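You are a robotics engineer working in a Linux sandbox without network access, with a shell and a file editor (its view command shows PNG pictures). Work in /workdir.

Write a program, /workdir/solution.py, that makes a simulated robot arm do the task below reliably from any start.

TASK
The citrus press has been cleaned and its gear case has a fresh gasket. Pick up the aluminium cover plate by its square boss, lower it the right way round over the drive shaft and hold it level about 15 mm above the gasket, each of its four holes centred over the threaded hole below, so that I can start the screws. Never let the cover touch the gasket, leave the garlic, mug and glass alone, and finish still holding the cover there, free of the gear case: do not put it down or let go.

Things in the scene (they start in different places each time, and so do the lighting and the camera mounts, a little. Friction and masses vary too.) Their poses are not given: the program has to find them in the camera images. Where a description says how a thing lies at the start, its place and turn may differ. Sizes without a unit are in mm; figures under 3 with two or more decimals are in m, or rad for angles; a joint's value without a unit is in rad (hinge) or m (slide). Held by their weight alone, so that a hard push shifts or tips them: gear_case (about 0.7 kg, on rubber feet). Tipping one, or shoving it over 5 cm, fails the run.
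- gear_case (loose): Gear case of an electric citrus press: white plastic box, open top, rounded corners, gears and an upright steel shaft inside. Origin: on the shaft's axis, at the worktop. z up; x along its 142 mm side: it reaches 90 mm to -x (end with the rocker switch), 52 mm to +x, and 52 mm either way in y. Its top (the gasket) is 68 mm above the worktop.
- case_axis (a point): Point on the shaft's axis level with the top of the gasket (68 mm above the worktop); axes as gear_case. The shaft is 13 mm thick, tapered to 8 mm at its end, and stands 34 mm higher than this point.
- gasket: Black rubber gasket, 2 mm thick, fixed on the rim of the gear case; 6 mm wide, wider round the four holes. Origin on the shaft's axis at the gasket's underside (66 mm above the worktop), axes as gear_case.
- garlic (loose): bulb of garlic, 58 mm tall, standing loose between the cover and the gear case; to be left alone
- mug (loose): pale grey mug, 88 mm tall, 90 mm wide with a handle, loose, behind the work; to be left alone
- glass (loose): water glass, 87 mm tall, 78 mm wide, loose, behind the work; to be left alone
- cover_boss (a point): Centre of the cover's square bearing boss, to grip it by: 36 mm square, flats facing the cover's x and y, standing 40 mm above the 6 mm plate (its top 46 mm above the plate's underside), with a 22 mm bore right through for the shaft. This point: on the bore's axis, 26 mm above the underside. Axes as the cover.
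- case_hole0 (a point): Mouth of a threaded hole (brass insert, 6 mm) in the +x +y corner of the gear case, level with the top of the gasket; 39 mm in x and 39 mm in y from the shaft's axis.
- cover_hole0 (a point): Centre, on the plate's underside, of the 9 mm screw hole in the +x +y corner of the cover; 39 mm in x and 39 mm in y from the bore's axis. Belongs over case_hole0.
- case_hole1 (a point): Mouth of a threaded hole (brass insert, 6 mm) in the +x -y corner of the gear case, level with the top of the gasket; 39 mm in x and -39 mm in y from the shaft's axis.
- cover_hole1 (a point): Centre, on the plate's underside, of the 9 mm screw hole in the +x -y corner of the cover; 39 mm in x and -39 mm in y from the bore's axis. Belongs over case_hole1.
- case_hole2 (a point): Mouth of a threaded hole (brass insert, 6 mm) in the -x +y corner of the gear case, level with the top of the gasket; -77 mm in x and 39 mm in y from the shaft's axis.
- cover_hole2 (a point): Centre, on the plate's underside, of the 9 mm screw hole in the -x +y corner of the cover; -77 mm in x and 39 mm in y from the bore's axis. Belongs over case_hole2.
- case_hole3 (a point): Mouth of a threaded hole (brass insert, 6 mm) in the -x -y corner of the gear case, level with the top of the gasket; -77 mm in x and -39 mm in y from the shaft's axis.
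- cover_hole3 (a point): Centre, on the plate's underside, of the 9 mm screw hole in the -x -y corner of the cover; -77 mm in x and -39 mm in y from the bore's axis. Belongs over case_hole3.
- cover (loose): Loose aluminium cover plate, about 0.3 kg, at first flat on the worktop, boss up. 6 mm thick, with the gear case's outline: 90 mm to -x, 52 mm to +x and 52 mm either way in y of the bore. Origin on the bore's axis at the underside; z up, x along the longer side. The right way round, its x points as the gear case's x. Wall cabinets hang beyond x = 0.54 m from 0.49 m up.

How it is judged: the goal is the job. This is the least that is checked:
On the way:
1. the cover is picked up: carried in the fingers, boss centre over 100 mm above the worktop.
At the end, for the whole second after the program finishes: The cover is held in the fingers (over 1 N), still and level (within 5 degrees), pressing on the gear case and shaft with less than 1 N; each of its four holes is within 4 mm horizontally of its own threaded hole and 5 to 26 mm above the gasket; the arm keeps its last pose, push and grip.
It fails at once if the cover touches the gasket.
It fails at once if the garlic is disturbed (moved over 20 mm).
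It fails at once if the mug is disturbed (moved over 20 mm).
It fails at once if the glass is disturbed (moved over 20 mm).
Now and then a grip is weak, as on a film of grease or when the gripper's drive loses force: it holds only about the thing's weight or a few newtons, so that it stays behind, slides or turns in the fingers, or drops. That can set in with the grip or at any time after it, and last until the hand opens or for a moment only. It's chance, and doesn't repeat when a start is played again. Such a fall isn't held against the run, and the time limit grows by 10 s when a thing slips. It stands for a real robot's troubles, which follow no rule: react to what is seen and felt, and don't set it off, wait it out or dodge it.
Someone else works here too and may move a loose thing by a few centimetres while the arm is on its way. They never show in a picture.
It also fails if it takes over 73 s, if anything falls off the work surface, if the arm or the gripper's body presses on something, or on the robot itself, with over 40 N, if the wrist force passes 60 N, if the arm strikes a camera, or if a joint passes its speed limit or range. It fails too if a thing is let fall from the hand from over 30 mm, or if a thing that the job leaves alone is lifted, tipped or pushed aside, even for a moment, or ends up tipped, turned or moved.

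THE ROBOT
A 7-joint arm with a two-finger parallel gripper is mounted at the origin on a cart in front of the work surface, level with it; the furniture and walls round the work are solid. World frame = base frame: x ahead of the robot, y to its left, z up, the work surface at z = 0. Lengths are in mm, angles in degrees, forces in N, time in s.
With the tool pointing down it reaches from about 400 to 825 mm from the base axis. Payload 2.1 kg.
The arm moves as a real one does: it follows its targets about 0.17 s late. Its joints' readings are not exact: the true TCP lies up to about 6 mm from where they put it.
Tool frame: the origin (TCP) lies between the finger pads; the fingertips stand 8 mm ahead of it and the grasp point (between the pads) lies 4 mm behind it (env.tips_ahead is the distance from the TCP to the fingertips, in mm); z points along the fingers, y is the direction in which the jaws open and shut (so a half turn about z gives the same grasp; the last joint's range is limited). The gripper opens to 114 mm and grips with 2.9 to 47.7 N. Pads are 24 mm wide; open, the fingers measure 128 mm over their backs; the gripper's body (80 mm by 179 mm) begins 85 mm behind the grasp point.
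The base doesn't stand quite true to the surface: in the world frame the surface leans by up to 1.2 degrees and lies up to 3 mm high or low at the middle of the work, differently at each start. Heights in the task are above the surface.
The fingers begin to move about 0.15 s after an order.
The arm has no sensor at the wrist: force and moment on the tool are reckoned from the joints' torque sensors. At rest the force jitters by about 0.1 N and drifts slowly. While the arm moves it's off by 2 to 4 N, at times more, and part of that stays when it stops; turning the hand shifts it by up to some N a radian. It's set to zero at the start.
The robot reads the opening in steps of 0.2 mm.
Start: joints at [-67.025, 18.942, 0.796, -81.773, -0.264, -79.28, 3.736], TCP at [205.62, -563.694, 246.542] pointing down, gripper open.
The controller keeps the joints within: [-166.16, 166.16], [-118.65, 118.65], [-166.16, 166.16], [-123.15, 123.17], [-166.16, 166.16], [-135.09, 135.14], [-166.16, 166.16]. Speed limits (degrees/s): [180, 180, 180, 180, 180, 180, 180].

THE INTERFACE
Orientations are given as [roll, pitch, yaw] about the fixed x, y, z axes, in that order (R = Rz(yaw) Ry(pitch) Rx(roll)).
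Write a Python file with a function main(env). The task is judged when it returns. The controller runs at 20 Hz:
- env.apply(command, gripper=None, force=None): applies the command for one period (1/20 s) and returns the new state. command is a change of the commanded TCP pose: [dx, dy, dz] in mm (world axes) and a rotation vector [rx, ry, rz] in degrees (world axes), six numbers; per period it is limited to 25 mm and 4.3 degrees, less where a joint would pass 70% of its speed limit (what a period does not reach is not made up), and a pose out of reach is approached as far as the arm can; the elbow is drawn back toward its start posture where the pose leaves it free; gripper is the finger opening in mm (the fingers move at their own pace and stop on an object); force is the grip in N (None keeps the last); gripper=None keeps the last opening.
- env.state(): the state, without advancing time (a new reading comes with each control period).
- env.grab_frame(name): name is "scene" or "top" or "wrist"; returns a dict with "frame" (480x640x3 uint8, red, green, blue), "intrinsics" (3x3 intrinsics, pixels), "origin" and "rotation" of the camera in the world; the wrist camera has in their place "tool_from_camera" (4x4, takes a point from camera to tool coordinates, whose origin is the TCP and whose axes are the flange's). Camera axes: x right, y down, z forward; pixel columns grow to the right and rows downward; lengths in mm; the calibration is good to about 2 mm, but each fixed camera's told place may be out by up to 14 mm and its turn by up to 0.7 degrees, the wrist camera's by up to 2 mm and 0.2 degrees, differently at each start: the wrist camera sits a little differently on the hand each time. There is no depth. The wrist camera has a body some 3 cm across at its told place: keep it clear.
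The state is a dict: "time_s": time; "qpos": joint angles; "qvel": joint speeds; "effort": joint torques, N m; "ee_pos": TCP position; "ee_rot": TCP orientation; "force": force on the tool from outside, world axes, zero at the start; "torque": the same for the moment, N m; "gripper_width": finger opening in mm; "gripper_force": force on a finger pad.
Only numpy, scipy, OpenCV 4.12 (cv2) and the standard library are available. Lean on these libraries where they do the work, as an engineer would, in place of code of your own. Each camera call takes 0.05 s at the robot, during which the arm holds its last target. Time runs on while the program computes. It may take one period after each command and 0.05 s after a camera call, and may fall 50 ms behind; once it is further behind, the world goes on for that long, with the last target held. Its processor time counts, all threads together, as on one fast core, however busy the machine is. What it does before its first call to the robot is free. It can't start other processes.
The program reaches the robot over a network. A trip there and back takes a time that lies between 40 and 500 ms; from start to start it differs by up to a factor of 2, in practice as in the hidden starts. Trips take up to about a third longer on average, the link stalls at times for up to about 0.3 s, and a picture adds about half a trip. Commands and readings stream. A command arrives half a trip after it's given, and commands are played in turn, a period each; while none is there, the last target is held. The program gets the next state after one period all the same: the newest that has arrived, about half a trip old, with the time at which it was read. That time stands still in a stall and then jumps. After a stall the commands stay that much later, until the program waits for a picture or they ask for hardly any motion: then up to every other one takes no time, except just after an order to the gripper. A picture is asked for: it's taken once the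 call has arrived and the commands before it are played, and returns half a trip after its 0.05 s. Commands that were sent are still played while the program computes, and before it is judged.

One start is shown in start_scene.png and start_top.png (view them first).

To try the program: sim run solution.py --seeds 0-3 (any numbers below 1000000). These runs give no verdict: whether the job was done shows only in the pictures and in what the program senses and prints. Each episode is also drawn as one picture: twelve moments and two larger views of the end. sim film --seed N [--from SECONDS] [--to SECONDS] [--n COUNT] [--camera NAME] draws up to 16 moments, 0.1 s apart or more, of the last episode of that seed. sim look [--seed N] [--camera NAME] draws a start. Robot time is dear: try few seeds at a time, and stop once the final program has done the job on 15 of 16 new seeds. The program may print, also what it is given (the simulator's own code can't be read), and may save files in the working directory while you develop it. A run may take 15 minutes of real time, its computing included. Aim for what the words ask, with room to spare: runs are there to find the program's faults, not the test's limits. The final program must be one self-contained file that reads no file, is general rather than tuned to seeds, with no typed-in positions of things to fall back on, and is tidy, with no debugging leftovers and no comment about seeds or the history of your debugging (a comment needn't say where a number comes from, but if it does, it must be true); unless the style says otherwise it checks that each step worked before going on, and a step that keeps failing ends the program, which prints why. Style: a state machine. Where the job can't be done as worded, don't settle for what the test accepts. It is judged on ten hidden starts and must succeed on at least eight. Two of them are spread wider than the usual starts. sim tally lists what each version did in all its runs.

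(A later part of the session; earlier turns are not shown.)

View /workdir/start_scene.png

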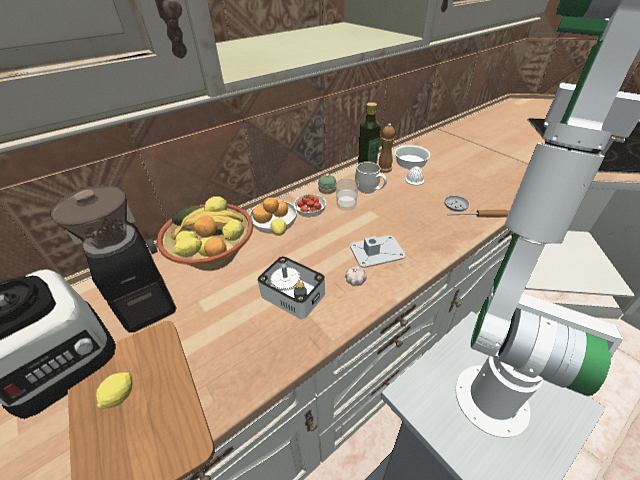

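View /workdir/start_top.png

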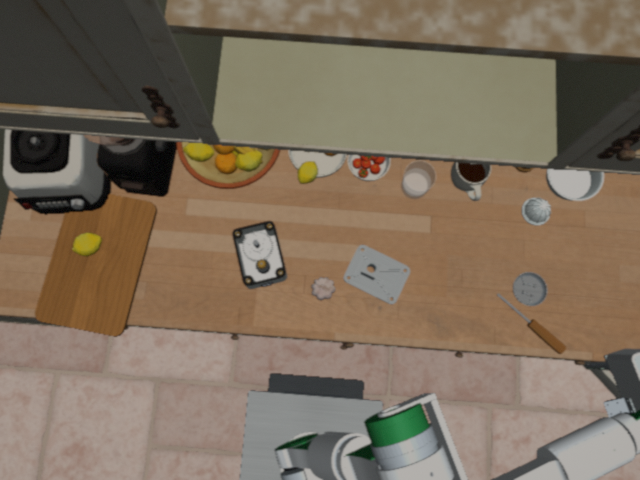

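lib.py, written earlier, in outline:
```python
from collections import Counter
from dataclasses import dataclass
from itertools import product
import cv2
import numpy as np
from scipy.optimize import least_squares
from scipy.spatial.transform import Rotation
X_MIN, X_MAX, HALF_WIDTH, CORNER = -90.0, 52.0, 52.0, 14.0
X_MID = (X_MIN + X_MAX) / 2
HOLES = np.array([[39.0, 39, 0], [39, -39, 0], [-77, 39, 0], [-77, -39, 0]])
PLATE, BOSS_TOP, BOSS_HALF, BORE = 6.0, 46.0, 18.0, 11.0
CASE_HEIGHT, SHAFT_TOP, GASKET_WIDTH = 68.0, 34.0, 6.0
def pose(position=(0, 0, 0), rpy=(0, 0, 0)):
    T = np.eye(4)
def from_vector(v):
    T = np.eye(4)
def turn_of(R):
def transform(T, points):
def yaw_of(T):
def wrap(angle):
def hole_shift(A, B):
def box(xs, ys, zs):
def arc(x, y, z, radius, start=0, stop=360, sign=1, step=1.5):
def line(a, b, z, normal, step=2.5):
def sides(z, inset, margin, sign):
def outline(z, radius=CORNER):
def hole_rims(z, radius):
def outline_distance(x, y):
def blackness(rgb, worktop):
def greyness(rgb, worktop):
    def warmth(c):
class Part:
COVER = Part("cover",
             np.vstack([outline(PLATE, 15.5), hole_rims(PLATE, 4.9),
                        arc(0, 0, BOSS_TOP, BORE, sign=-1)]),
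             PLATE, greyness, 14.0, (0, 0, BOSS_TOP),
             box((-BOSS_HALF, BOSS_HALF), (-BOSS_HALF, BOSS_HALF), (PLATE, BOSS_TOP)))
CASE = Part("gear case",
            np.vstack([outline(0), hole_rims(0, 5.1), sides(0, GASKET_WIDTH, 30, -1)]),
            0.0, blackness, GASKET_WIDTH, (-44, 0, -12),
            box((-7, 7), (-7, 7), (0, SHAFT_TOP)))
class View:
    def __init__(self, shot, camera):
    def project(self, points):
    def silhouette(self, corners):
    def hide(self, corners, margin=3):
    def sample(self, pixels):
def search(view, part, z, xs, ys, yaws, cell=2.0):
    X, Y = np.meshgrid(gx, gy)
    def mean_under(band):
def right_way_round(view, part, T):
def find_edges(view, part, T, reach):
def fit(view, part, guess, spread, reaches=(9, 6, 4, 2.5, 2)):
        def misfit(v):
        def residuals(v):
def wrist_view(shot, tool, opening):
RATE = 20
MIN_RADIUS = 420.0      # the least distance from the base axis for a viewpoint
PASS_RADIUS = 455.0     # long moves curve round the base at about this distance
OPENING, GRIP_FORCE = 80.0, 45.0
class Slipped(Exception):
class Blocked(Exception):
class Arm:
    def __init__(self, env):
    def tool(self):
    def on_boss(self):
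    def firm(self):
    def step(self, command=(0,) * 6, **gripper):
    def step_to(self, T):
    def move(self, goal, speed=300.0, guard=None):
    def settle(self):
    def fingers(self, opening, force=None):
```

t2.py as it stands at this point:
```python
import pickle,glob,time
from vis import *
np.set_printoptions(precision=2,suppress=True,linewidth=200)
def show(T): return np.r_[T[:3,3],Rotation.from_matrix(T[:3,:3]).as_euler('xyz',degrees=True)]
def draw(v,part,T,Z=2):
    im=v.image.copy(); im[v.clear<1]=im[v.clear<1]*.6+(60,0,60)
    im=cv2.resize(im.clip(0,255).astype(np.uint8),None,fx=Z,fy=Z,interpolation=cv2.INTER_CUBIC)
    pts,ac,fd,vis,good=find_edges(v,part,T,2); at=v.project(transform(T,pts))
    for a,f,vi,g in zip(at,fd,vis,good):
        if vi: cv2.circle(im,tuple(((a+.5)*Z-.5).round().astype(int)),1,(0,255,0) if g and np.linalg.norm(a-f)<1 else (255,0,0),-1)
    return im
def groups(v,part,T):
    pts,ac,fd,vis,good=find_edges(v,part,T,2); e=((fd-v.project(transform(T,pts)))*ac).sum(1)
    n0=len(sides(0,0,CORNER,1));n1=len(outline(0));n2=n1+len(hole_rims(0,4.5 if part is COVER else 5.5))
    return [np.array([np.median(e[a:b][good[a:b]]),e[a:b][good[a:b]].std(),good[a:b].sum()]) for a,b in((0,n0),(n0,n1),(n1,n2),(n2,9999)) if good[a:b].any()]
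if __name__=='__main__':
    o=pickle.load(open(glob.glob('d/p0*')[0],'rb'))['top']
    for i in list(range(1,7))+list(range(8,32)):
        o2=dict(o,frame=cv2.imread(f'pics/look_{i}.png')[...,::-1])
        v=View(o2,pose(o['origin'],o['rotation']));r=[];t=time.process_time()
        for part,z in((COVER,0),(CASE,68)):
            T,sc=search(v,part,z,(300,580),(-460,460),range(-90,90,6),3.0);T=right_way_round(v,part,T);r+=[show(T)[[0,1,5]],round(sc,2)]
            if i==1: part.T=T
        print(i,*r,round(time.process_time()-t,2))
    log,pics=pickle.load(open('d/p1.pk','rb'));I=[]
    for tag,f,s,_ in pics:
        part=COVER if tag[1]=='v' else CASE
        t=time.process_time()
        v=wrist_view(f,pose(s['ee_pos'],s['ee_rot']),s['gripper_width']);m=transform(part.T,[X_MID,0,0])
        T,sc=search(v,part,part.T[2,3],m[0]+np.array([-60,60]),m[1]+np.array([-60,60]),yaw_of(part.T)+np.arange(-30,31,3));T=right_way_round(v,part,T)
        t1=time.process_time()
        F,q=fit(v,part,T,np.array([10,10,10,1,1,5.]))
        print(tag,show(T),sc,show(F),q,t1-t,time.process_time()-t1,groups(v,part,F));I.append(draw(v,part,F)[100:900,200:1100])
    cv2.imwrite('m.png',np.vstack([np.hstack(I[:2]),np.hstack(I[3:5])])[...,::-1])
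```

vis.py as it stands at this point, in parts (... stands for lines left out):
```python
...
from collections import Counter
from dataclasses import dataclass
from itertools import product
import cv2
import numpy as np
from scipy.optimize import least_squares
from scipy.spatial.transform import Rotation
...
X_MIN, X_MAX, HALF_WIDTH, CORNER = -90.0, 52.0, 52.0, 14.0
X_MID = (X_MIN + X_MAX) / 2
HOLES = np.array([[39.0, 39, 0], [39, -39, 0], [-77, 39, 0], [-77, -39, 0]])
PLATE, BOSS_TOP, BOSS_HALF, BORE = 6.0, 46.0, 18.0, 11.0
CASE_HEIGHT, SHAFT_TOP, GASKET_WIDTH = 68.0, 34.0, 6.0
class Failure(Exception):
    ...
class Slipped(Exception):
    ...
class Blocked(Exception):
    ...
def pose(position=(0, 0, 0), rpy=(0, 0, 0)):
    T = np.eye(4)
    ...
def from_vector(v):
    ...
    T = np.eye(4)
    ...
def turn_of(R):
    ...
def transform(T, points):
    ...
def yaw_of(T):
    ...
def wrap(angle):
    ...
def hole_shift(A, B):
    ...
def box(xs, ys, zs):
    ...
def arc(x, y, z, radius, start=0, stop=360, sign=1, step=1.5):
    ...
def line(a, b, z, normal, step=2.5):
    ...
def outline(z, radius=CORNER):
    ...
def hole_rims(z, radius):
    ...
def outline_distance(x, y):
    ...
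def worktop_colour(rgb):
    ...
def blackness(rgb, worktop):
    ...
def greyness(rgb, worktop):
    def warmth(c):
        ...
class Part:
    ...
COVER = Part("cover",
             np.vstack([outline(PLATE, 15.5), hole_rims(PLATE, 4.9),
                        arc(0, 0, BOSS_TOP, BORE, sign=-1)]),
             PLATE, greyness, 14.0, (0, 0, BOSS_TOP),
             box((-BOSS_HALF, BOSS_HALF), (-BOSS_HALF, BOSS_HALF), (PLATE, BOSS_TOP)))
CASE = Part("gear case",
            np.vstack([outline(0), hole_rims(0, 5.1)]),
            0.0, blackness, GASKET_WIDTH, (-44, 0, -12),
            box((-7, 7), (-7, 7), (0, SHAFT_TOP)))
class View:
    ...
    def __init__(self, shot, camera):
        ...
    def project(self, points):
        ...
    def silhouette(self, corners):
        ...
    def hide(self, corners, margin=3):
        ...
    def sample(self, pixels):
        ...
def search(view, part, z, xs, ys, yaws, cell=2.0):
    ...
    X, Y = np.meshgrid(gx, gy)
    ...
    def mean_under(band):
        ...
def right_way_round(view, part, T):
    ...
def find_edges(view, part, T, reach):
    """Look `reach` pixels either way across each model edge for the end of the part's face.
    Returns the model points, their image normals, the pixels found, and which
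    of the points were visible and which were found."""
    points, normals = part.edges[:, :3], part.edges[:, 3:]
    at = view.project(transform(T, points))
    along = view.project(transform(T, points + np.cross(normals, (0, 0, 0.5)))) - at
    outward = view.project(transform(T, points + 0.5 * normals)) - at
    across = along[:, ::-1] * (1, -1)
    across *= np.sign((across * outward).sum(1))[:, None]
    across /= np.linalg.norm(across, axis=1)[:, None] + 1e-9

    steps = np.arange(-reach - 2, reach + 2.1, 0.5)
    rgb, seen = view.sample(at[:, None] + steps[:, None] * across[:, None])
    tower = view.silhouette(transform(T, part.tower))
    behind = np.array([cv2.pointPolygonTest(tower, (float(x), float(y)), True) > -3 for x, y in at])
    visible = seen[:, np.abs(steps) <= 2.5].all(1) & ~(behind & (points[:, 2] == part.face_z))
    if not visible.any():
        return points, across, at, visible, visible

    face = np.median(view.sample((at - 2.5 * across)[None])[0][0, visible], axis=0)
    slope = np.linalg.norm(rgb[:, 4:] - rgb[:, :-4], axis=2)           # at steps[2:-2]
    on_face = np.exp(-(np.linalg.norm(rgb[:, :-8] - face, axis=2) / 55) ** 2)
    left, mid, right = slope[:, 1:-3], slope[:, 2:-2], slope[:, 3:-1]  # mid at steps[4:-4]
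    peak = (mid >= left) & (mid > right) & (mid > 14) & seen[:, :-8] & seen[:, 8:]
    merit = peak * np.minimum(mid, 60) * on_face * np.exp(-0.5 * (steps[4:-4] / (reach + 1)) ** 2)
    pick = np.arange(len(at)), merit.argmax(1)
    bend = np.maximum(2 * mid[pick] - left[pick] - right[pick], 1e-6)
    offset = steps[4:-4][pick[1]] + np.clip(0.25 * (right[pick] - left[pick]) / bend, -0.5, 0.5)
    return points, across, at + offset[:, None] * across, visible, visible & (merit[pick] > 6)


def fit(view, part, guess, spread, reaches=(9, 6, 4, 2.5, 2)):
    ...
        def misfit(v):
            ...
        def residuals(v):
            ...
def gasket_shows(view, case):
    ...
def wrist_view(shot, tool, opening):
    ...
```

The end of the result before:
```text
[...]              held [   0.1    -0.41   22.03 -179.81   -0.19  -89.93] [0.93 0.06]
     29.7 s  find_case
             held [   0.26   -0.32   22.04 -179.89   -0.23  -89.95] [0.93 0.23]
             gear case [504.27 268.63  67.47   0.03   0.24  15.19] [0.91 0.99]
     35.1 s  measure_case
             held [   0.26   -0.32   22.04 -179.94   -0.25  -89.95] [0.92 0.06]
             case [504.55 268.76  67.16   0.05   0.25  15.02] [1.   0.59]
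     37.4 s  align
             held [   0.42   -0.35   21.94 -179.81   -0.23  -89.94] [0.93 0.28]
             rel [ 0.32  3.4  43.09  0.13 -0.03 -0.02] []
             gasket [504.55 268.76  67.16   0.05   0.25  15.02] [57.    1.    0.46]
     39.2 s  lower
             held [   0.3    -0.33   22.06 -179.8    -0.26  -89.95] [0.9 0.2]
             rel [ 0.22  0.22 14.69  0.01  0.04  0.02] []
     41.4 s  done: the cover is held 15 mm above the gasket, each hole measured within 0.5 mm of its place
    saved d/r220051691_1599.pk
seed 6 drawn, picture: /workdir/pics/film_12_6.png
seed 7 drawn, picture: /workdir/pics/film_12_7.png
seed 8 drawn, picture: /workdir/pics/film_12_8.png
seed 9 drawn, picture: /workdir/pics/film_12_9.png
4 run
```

```bash
cd /workdir; cat vis.py ctl.py > lib.py; cat > t4.py <<'E'
import pickle,sys
import lib; from lib import *
lib.DBG=lambda *a:None
np.set_printoptions(precision=2,suppress=True,linewidth=200)
exec(open('t2.py').read().split("if __name__")[0].split("linewidth=200)")[1])
log,pics=pickle.load(open('d/r220051691_1599.pk','rb'))
for s,c,k in log:
    if 14.9<s['time_s']<21: print('%.2f'%s['time_s'],s['ee_pos'],s['force'],round(s['gripper_force'],1),round(s['gripper_width'],1))
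log,pics=pickle.load(open('d/r220037516_1597.pk','rb'));I=[]
for k in (5,7,9):
    _,f,s=pics[k];tool=pose(s['ee_pos'],s['ee_rot']);v=wrist_view(f,tool,36)
    for h in (pose((0,-1.5,22),(180,0,-90)),pose((0,-1.5,21.3),(179.3,1.1,-90))):
        cover,q=fit(v,COVER,tool@h,IN_FINGERS);print(k,show(np.linalg.inv(tool)@cover),q,groups(v,COVER,cover))
    I.append(draw(v,COVER,cover,3)[540:1160,570:1440])
I.append(cv2.resize(pics[7][1]['frame'],None,fx=3,fy=3,interpolation=cv2.INTER_CUBIC)[540:1160,570:1440])
cv2.imwrite('m.png',np.vstack([np.hstack(I[i:i+2]) for i in (0,2)])[...,::-1])
E
python3 t4.py
```

View /workdir/m.png

View /workdir/pics/film_12_9.png

```text
14.91 [ 438.46 -213.3   131.03] [ 0.45  0.73 -5.67] 45.0 35.9
14.95 [ 438.47 -213.31  131.06] [ 0.38  0.62 -5.65] 45.0 35.9
15.00 [ 438.49 -213.3   131.15] [ 0.29  0.79 -5.32] 45.0 35.9
15.05 [ 438.4  -213.31  131.47] [ 0.09  1.02 -5.43] 45.0 35.9
15.12 [ 438.34 -213.24  132.62] [-0.12  1.38 -5.47] 45.0 35.9
15.16 [ 438.42 -213.05  133.89] [ 1.11  0.85 -5.43] 45.0 35.9
15.21 [ 438.59 -212.78  135.88] [-0.02  1.34 -4.3 ] 45.0 35.9
15.26 [ 438.8  -212.58  138.19] [-0.6   0.76 -5.44] 45.0 35.9
15.30 [ 438.95 -212.46  140.15] [-0.5   1.72 -6.06] 45.0 35.9
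15.34 [ 439.06 -212.51  141.95] [-0.52  1.46 -5.43] 25.6 35.9
15.40 [ 439.18 -212.79  144.1 ] [-0.41  1.37 -4.01] 21.7 35.9
15.44 [ 438.87 -212.63  144.63] [-0.36  2.02 -4.83] 45.0 35.9
15.52 [ 437.92 -212.41  145.48] [-0.03  0.63 -4.52] 45.0 35.9
15.55 [ 437.6  -212.25  145.64] [ 0.37  0.46 -4.92] 45.0 35.9
15.61 [ 437.16 -212.05  145.81] [ 0.54  0.88 -5.04] 45.0 35.9
15.65 [ 437.   -211.93  145.93] [ 0.57  0.86 -4.65] 45.0 35.9
15.70 [ 437.22 -212.05  146.15] [ 0.32  0.79 -4.82] 45.0 35.9
15.77 [ 438.01 -212.28  146.52] [ 0.17  1.48 -4.38] 45.0 35.9
15.82 [ 438.49 -212.21  146.7 ] [ 0.59  1.85 -4.21] 45.0 35.9
15.86 [ 438.7  -212.14  146.8 ] [ 0.39  1.99 -4.29] 45.0 35.9
15.92 [ 438.82 -211.96  146.89] [ 0.58  1.82 -4.61] 45.0 35.9
15.95 [ 438.89 -211.83  146.9 ] [ 0.09  1.94 -4.6 ] 45.0 35.9
16.00 [ 438.96 -211.68  146.93] [ 0.16  1.71 -3.98] 45.0 35.9
16.04 [ 439.02 -211.54  146.93] [-0.12  1.23 -4.39] 45.0 35.9
16.11 [ 439.09 -211.33  146.94] [-0.13  1.48 -4.62] 45.0 35.9
16.16 [ 439.14 -211.2   146.93] [-0.65  1.36 -4.43] 45.0 35.9
16.21 [ 439.17 -211.06  146.93] [-0.44  1.47 -4.2 ] 45.0 35.9
16.25 [ 439.17 -210.95  146.81] [-0.61  1.71 -4.26] 45.0 35.9
16.29 [ 439.03 -210.81  146.66] [-0.98  1.5  -4.02] 45.0 35.9
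16.35 [ 438.92 -210.66  146.49] [-0.89  1.23 -4.12] 45.0 35.9
16.40 [ 438.85 -210.57  146.38] [-0.71  0.91 -3.91] 45.0 35.9
16.45 [ 438.81 -210.49  146.3 ] [-0.58  1.5  -4.22] 45.0 35.9
16.49 [ 438.77 -210.45  146.24] [-0.74  1.   -4.16] 45.0 35.9
16.55 [ 438.76 -210.39  146.19] [-0.74  0.75 -4.  ] 45.0 35.9
17.31 [ 438.75 -210.25  146.07] [-0.73  0.68 -4.17] 45.0 35.9
17.36 [ 438.75 -210.23  146.06] [-0.8   0.56 -4.31] 45.0 35.9
17.40 [ 438.76 -210.22  146.07] [-0.69  0.71 -4.21] 45.0 35.9
17.44 [ 438.75 -210.23  146.07] [-0.73  0.66 -4.17] 45.0 35.9
17.50 [ 438.75 -210.23  146.06] [-0.63  0.44 -4.11] 45.0 35.9
17.56 [ 438.75 -210.23  146.07] [-0.55  0.54 -4.09] 45.0 35.9
17.61 [ 438.76 -210.24  146.07] [-0.63  0.65 -4.16] 45.0 35.9
17.66 [ 438.86 -210.3   145.97] [-0.87  0.73 -3.63] 45.0 35.9
17.71 [ 438.88 -210.29  145.69] [-0.71  0.93 -3.49] 45.0 35.9
17.76 [ 438.94 -210.32  145.14] [-0.58  0.81 -2.71] 45.0 35.9
17.82 [ 439.18 -210.3   143.72] [-1.61  1.36 -2.8 ] 45.0 35.9
17.86 [ 439.35 -210.29  141.71] [-0.78  0.7  -2.57] 45.0 35.9
17.91 [ 439.29 -210.28  138.29] [-1.59  1.27 -2.79] 45.0 35.9
17.95 [ 439.2  -210.35  134.67] [ 0.02  1.7  -2.88] 45.0 35.9
18.00 [ 439.13 -210.46  129.58] [ 0.24  1.33 -2.25] 45.0 35.9
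18.04 [ 439.05 -210.55  124.78] [-0.07  0.76 -2.93] 45.0 35.9
18.10 [ 438.87 -210.67  117.46] [-0.9   1.79 -3.62] 45.0 35.9
18.16 [ 438.71 -210.83  109.94] [-0.55  1.55 -3.72] 45.0 35.9
18.20 [ 438.65 -211.07  104.4 ] [-0.52  1.27 -2.76] 45.0 35.9
18.26 [ 438.44 -211.33   96.53] [-0.38  0.7  -3.08] 45.0 35.9
18.30 [ 438.31 -211.46   90.96] [-0.09  1.58 -3.74] 45.0 35.9
18.35 [ 438.18 -211.61   84.56] [-0.26  1.89 -4.21] 45.0 35.9
18.41 [ 438.   -211.83   77.71] [-0.34  0.55 -4.24] 45.0 35.9
18.45 [ 437.88 -211.99   73.37] [-0.63  1.67 -3.72] 45.0 35.9
18.49 [ 437.77 -212.16   69.57] [-0.29  2.09 -4.78] 45.0 35.9
18.56 [ 437.66 -212.36   64.72] [ 0.37  1.87 -3.48] 45.0 35.9
18.61 [ 437.6  -212.5    62.08] [ 0.09  1.84 -4.2 ] 45.0 35.9
18.63 [ 437.61 -212.55   61.08] [-0.46  1.93 -4.97] 45.0 35.9
18.71 [ 437.62 -212.72   59.14] [-0.14  1.53 -4.58] 45.0 35.9
18.76 [ 437.7  -212.8    58.47] [-0.22  1.93 -3.88] 45.0 35.9
18.79 [ 437.75 -212.86   58.14] [-0.39  2.36 -3.32] 45.0 35.9
18.86 [ 437.88 -212.97   57.27] [-0.53  2.2  -3.05] 45.0 35.9
18.90 [ 437.93 -213.05   56.32] [-0.78  1.52 -2.82] 45.0 35.9
18.96 [ 437.95 -213.12   54.2 ] [-0.41  1.23 -2.73] 45.0 35.9
19.00 [ 437.92 -213.15   52.12] [-0.15  1.27 -3.39] 45.0 35.9
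19.05 [ 437.82 -213.17   49.09] [-0.26  0.75 -2.68] 45.0 35.9
19.11 [ 437.71 -212.98   45.14] [-0.28  0.94 -3.09] 45.0 35.9
19.15 [ 437.6  -212.89   42.32] [-0.37  1.18 -3.17] 45.0 35.9
19.22 [ 437.43 -212.78   38.34] [ 0.84  1.38 -4.08] 45.0 35.9
19.26 [ 437.37 -212.72   36.41] [ 0.91  1.29 -4.84] 45.0 35.9
19.31 [ 437.35 -212.68   34.77] [ 0.68  0.79 -4.24] 45.0 35.9
19.34 [ 437.4  -212.69   34.04] [ 0.74  1.6  -4.06] 45.0 35.9
19.38 [ 437.46 -212.69   33.55] [ 0.7   1.71 -4.48] 45.0 35.9
19.46 [ 437.65 -212.73   32.93] [-0.02  1.74 -4.03] 45.0 35.9
19.50 [ 437.7  -212.7    32.79] [ 0.11  1.09 -3.35] 45.0 35.9
19.55 [ 437.75 -212.7    32.7 ] [ 0.07  1.33 -3.84] 45.0 35.9
19.62 [ 437.79 -212.68   32.63] [ 0.22  1.2  -3.44] 45.0 35.9
19.62 [ 437.79 -212.69   32.63] [ 0.14  1.5  -3.52] 45.0 35.9
19.68 [ 437.79 -212.67   32.59] [ 0.06  1.28 -3.69] 45.0 35.9
19.75 [ 437.8  -212.65   32.55] [ 0.02  1.36 -3.35] 45.0 35.9
19.81 [ 437.8  -212.63   32.53] [ 0.02  1.2  -3.75] 45.0 35.9
19.85 [ 437.8  -212.61   32.5 ] [-0.03  1.12 -3.56] 45.0 35.9
19.91 [ 437.78 -212.6    32.48] [ 0.1   1.03 -3.64] 45.0 35.9
19.94 [ 437.8  -212.59   32.47] [-0.03  1.24 -3.65] 45.0 35.9
20.01 [ 437.76 -212.6    32.44] [-0.09  1.24 -3.8 ] 45.0 35.9
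20.06 [ 437.66 -212.75   32.44] [ 0.09  1.44 -3.8 ] 45.0 35.9
20.09 [ 437.6  -212.91   32.56] [-0.87  1.5  -0.4 ] 0.0 36.7
20.16 [ 438.52 -213.58   32.55] [-0.25  1.6  -1.75] 0.0 43.2
20.21 [ 438.59 -213.71   32.67] [-0.33  1.72 -1.04] 0.0 49.4
20.25 [ 438.34 -213.68   32.62] [-0.67  1.72 -1.26] 0.0 54.9
20.31 [ 437.8  -213.5    32.59] [ 0.06  1.65 -0.89] 0.0 62.6
20.37 [ 437.22 -213.3    32.65] [-0.65  1.76 -0.79] 0.0 70.4
20.41 [ 437.24 -213.34   32.64] [-0.29  1.97 -1.05] 0.0 75.7
20.44 [ 437.28 -213.37   32.67] [-0.51  1.98 -0.77] 0.0 77.9
20.50 [ 437.19 -213.35   32.65] [-0.91  1.33 -0.68] 0.0 79.4
20.56 [ 437.25 -213.26   32.63] [-0.66  1.17 -0.89] 0.0 79.8
20.61 [ 437.29 -213.18   32.65] [-0.37  1.36 -0.63] 0.0 80.0
20.63 [ 437.31 -213.13   32.65] [-0.39  1.36 -0.69] 0.0 80.0
20.70 [ 437.36 -213.03   32.65] [ 0.05  1.51 -0.66] 0.0 80.0
20.77 [ 437.38 -212.94   32.64] [-0.09  1.17 -0.71] 0.0 80.0
20.82 [ 437.34 -212.87   32.56] [-0.24  1.15 -0.47] 0.0 80.0
20.86 [ 437.37 -212.84   32.53] [-0.15  1.33 -0.31] 0.0 80.0
20.86 [ 437.37 -212.84   32.53] [-0.15  1.33 -0.31] 0.0 80.0
20.86 [ 437.37 -212.84   32.53] [-0.15  1.33 -0.31] 0.0 80.0
Traceback (most recent call last):
  File "/workdir/t4.py", line 13, in <module>
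    cover,q=fit(v,COVER,tool@h,IN_FINGERS);print(k,show(np.linalg.inv(tool)@cover),q,groups(v,COVER,cover))
                                                                                     ~~~~~~^^^^^^^^^^^^^^^
  File "<string>", line 12, in groups
NameError: name 'sides' is not defined
```

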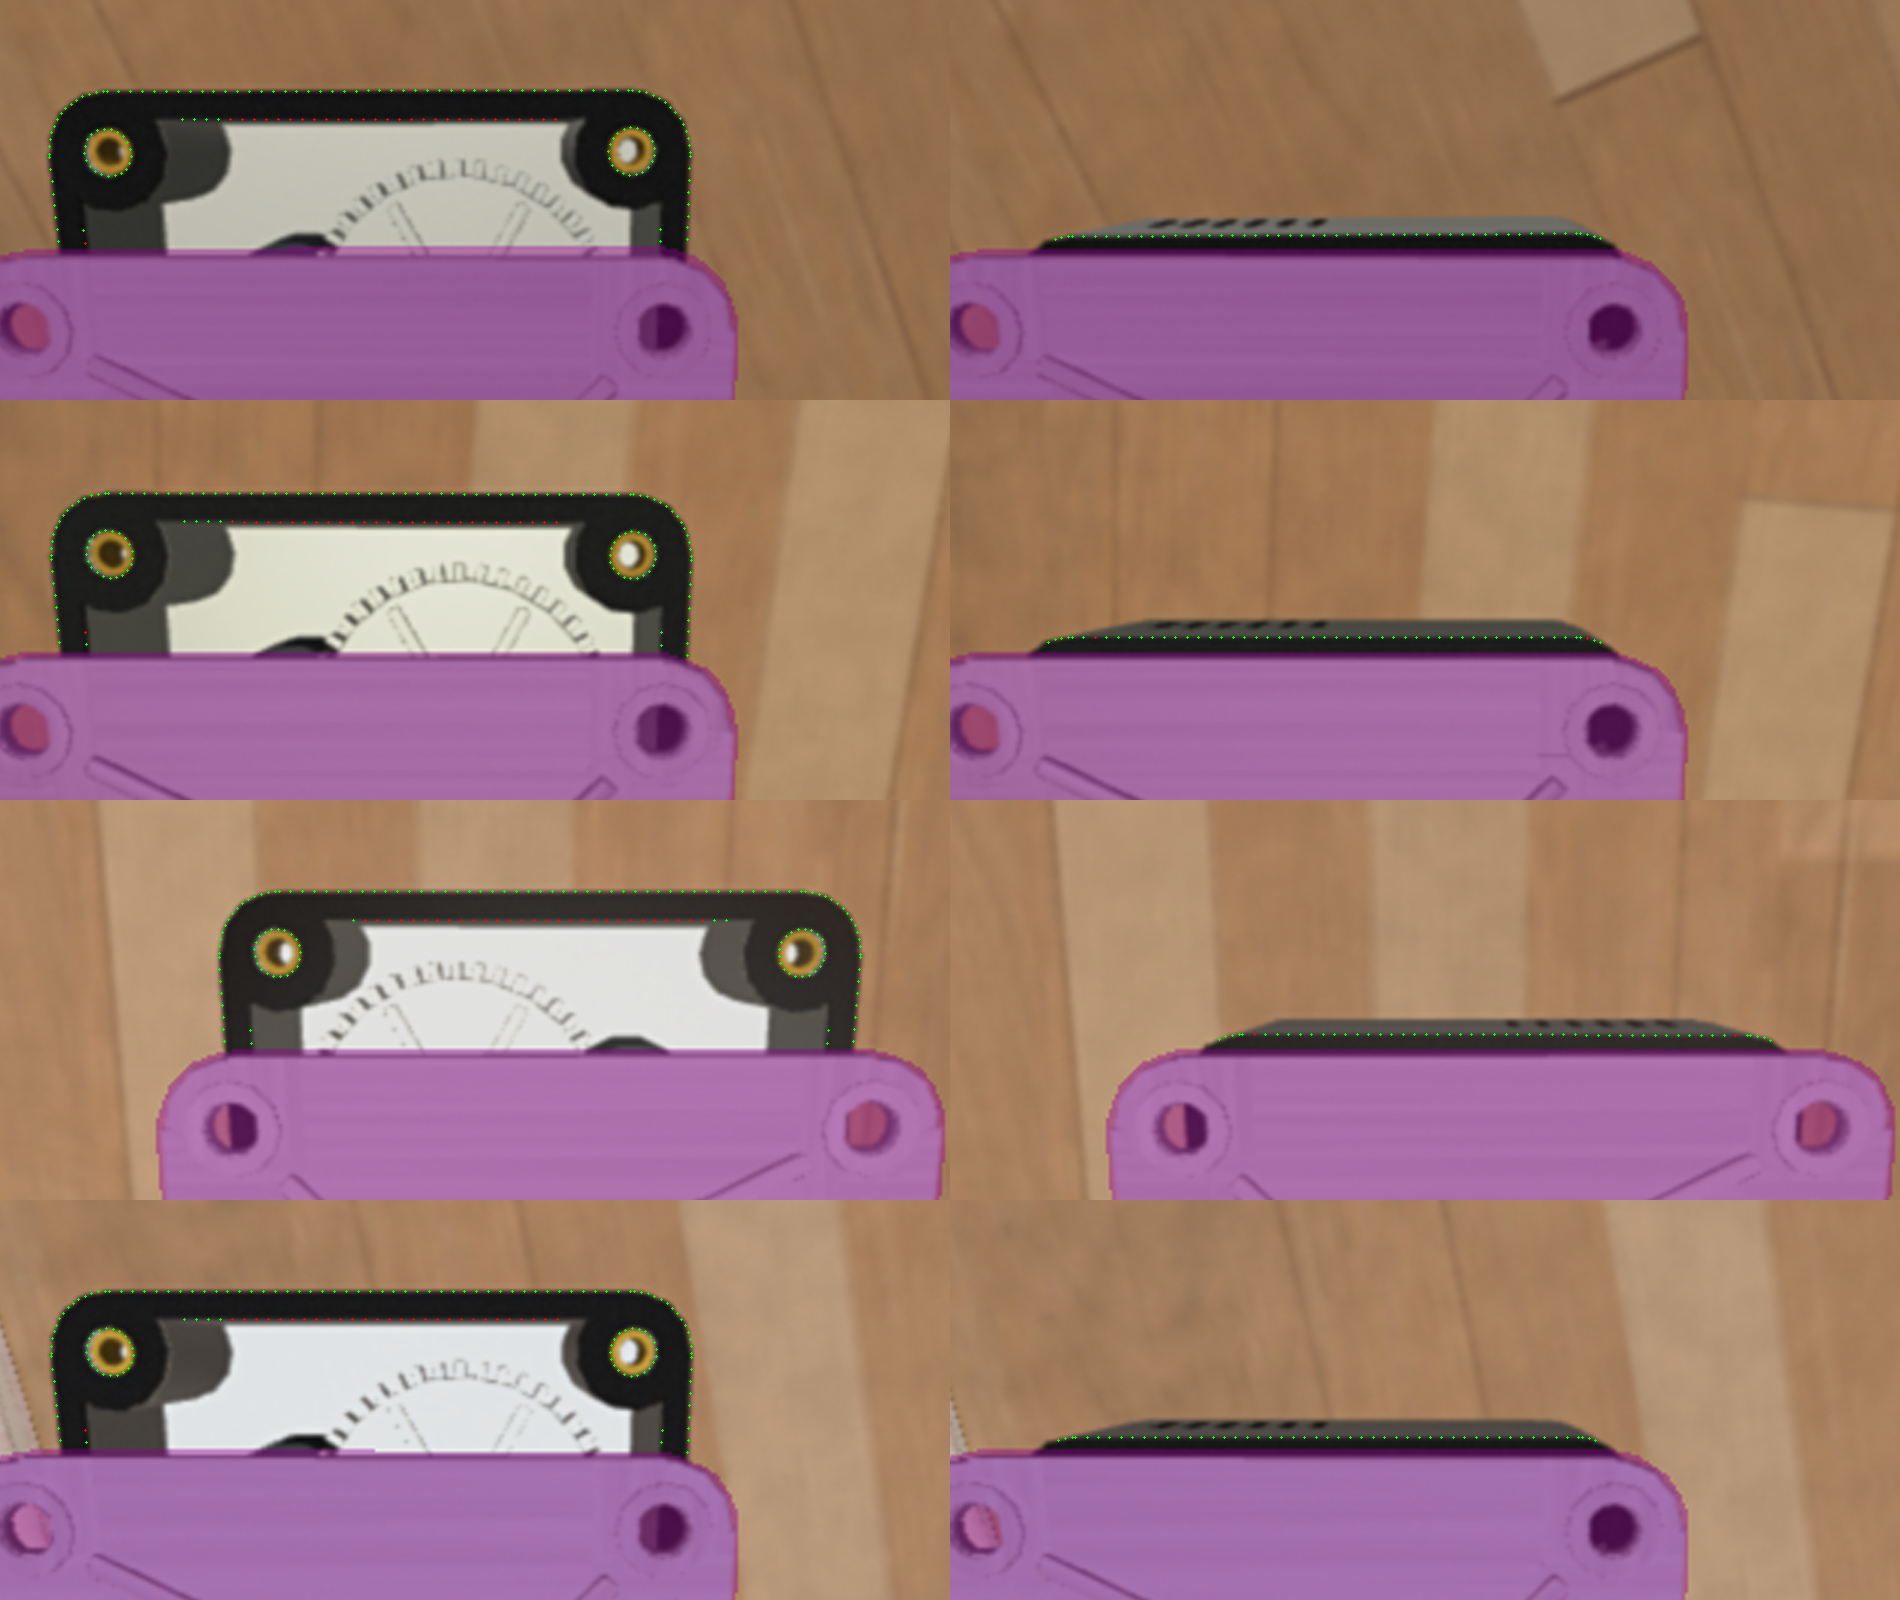

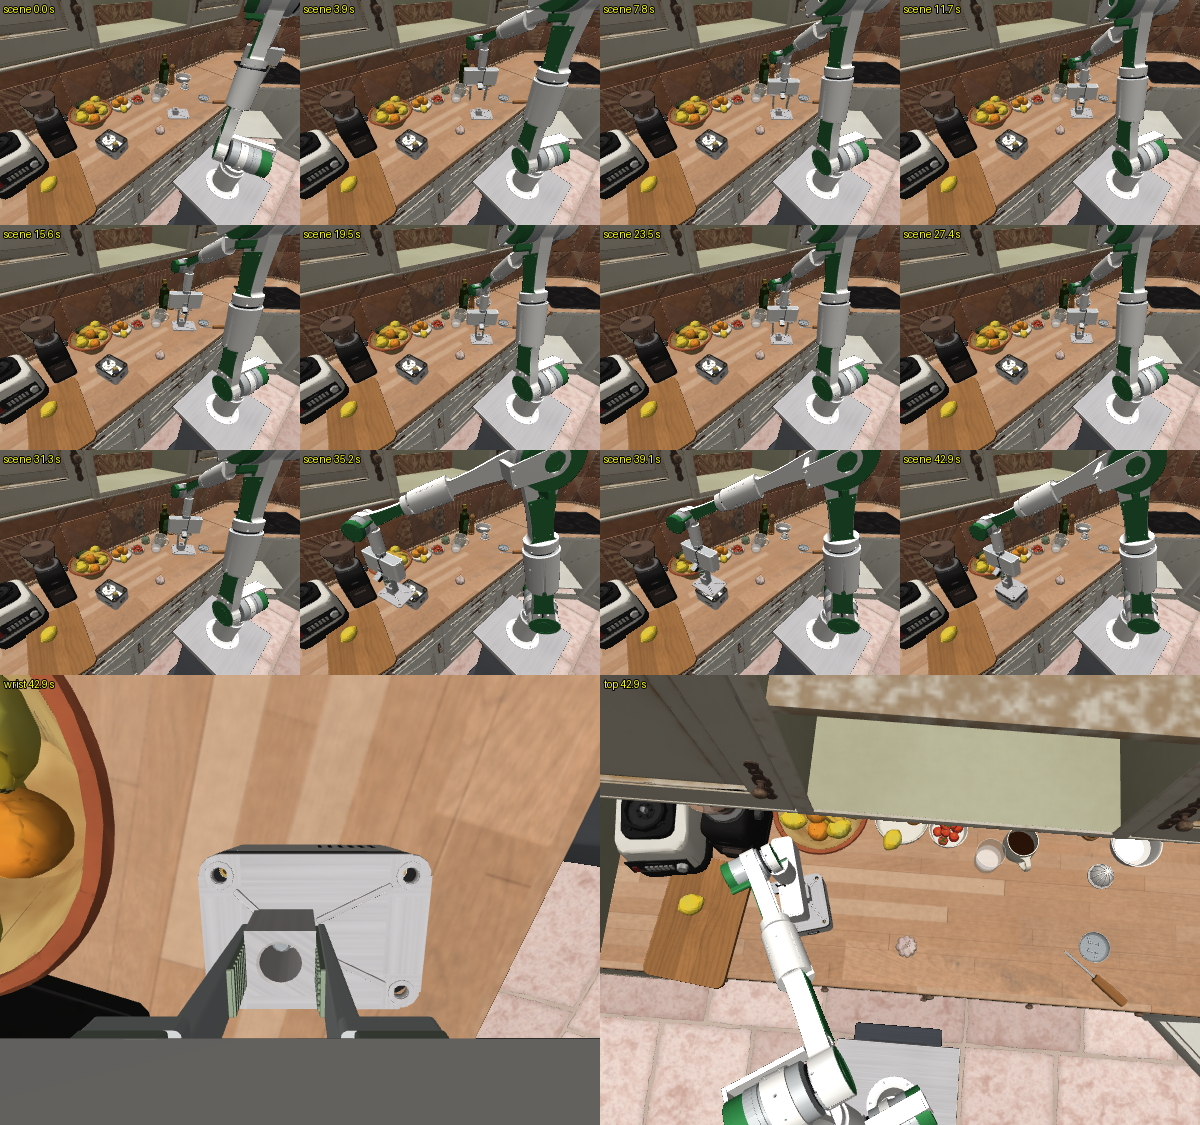

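```bash
cd /workdir; sed -i 's/n0=len(sides(0,0,CORNER,1))/n0=146/' t2.py; sed -i '/14.9</s/if .*: print.*/pass/' t4.py; python3 t4.py
```

View /workdir/m.png

```text
5 [ -0.01  -1.45  21.33 179.33   0.99 -89.76] 0.8879668049792531 [array([ -0.04,   0.18, 111.  ]), array([-0.04,  0.5 , 31.  ]), array([ 0.28,  0.62, 46.  ]), array([-0.25,  0.88, 43.  ])]
5 [  0.01  -1.44  21.29 179.21   1.05 -89.76] 0.8796680497925311 [array([ -0.02,   0.18, 110.  ]), array([-0.06,  0.49, 32.  ]), array([ 0.27,  0.65, 46.  ]), array([-0.1 ,  0.84, 41.  ])]
7 [  -0.11   -1.88   21.92 -179.92   -0.15  -89.79] 0.9364406779661016 [array([ -0.04,   0.34, 110.  ]), array([ 0.13,  0.49, 31.  ]), array([ 0.13,  0.41, 44.  ]), array([ 0.28,  0.62, 50.  ])]
7 [ -0.1   -1.48  21.26 179.35   1.07 -89.73] 0.875 [array([ -0.03,   0.29, 111.  ]), array([-0.04,  0.51, 31.  ]), array([ 0.4 ,  0.66, 45.  ]), array([-0.21,  0.94, 45.  ])]
9 [   0.02   -1.87   21.94 -179.75   -0.15  -89.79] 0.9364406779661016 [array([ -0.01,   0.17, 110.  ]), array([-0.1 ,  0.47, 31.  ]), array([ 0.22,  0.55, 44.  ]), array([ 0.41,  0.61, 50.  ])]
9 [   0.05   -1.81   21.83 -179.85    0.02  -89.76] 0.9279661016949152 [array([ -0.  ,   0.16, 110.  ]), array([-0.1 ,  0.45, 31.  ]), array([ 0.3 ,  0.53, 44.  ]), array([ 0.53,  0.64, 51.  ])]
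```

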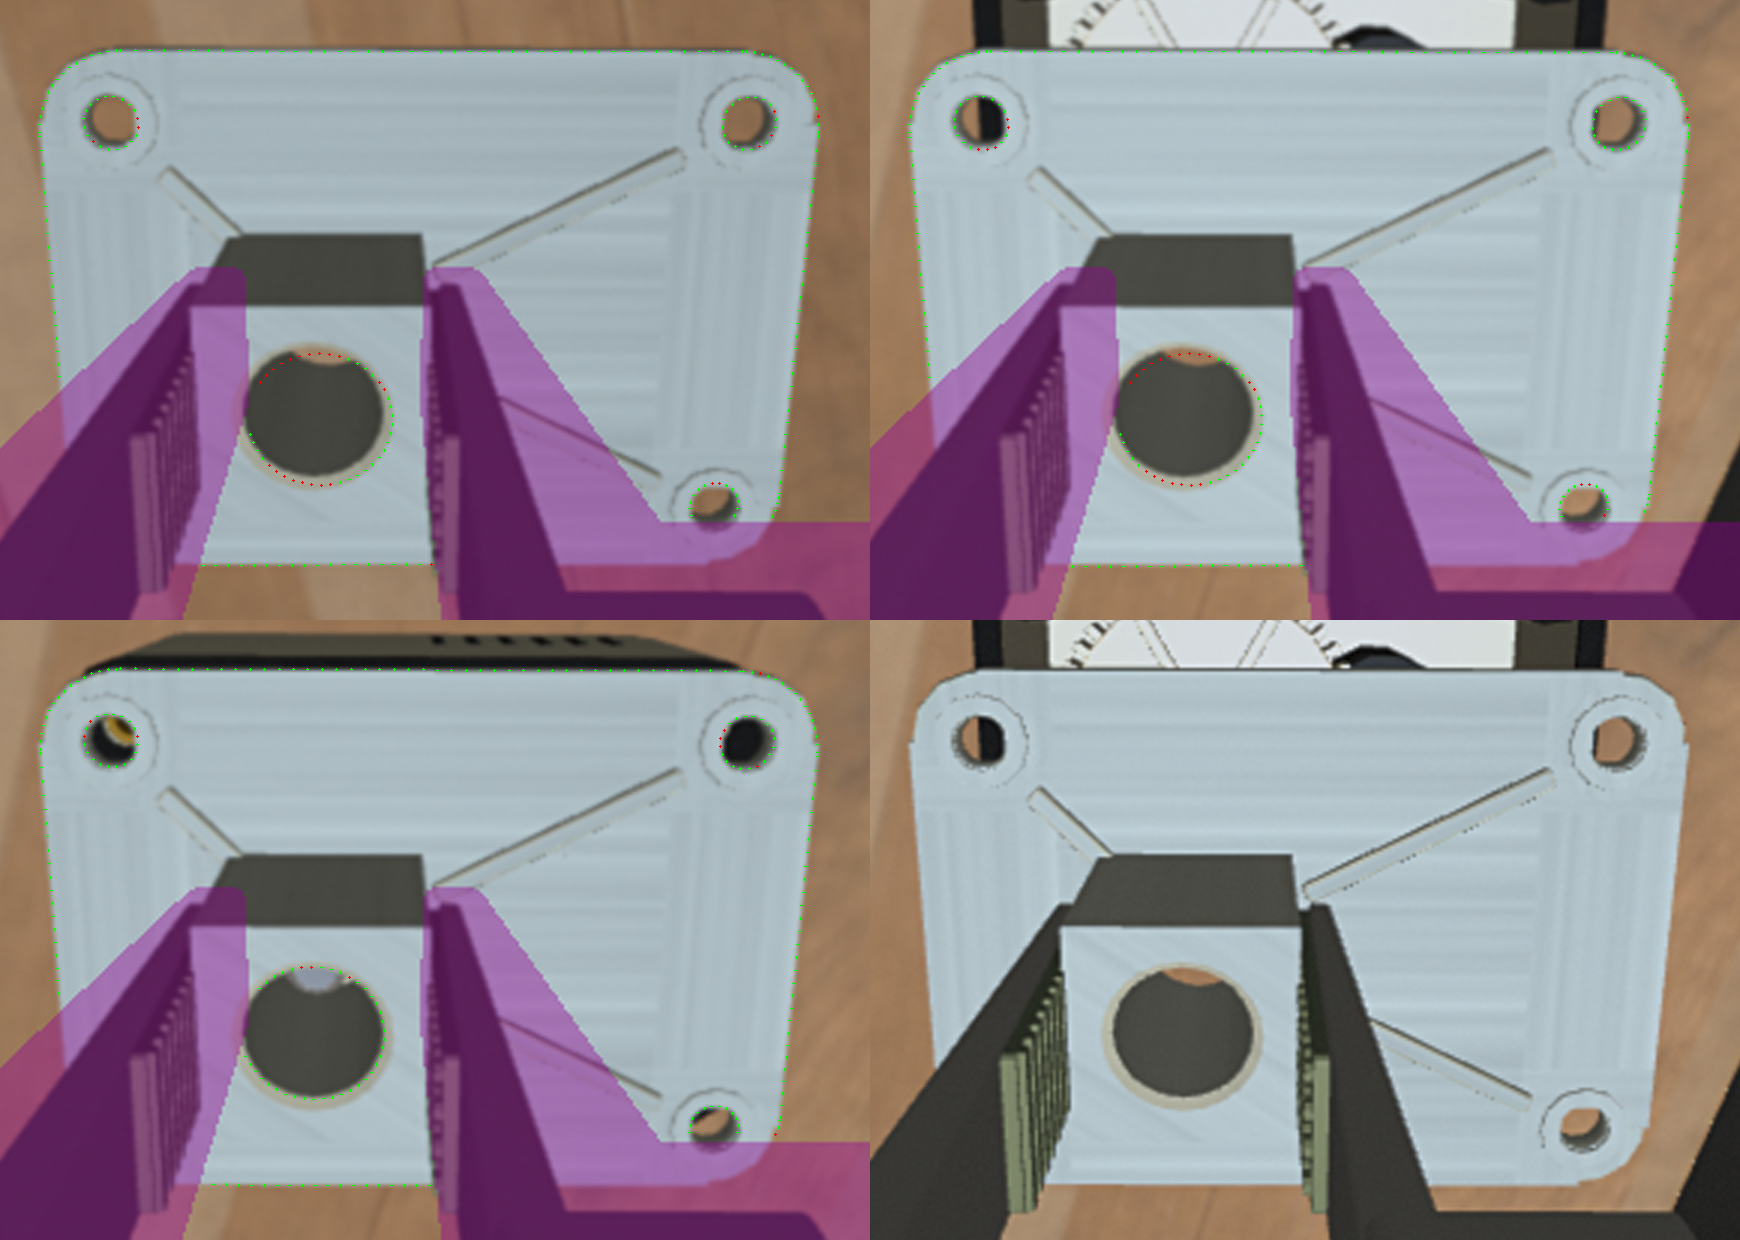

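```bash
cd /workdir; sed -i 's/np.minimum(mid, 60)/np.minimum(mid, 130)/' vis.py; cat vis.py ctl.py > lib.py; cat > t5.py <<'E'
import pickle,sys,glob
import lib; from lib import *
lib.DBG=lambda *a:None
np.set_printoptions(precision=2,suppress=True,linewidth=200)
def show(T): return np.r_[T[:3,3],Rotation.from_matrix(T[:3,:3]).as_euler('xyz',degrees=True)]
rng=np.random.default_rng(0);I=[]
for fn in sys.argv[1:]:
    log,pics=pickle.load(open(fn,'rb'));H=[];Q=[]
    P=[p for p in pics if p[0]=='wrist' and p[2]['gripper_force']>40][-6:]
    for _,f,s in P:
        tool=pose(s['ee_pos'],s['ee_rot']);v=wrist_view(f,tool,36)
        if not H: h0=max([fit(v,COVER,tool@pose((0,-1,22),(180,0,t)),IN_FINGERS) for t in (90,-90)],key=lambda a:a[1])[0];h0=np.linalg.inv(tool)@h0
        for i in range(4):
            c,q=fit(v,COVER,tool@h0@from_vector(rng.normal(size=6)*[1,1,1,.7,.7,.4]),IN_FINGERS);H.append(np.linalg.inv(tool)@c);Q.append(q)
    print(fn,round(min(Q),2),round(max(hole_shift(a,b) for a in H for b in H),2))
    Z=10;im=cv2.resize(f['frame'],None,fx=Z,fy=Z,interpolation=cv2.INTER_CUBIC);case=c@pose((0,0,-15));row=[]
    for x,y,_ in HOLES:
        for r in (3,5.1):
            for p in v.project(transform(case,arc(x,y,0,r,step=.7)[:,:3])): cv2.circle(im,tuple(((p+.5)*Z-.5).round().astype(int)),1,(0,255,0),-1)
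    for p in v.project(transform(case,arc(0,0,34,4,step=.7)[:,:3])): cv2.circle(im,tuple(((p+.5)*Z-.5).round().astype(int)),1,(0,255,0),-1)
    hp=v.project(transform(case,HOLES));hp=hp[np.argsort(hp[:,1])[:2]]
    for p in list(hp)+[v.project(transform(case,[0,0,34]))]:
        u,w=(p*Z).astype(int);row.append(im[w-150:w+150,u-150:u+150])
    I.append(np.hstack(row))
if len(I)%2: I.append(I[-1]*0)
cv2.imwrite('m.png',np.vstack([np.hstack(I[i:i+2]) for i in range(0,len(I),2)])[...,::-1])
E
python3 t5.py d/r2200*.pk d/r219941459_1474.pk
```

View /workdir/m.png

```text
d/r220036687_1598.pk 0.86 0.59
d/r220037516_1597.pk 0.89 0.4
d/r220038258_1596.pk 0.84 0.83
d/r220051691_1599.pk 0.85 0.42
d/r219941459_1474.pk 0.82 0.58
```

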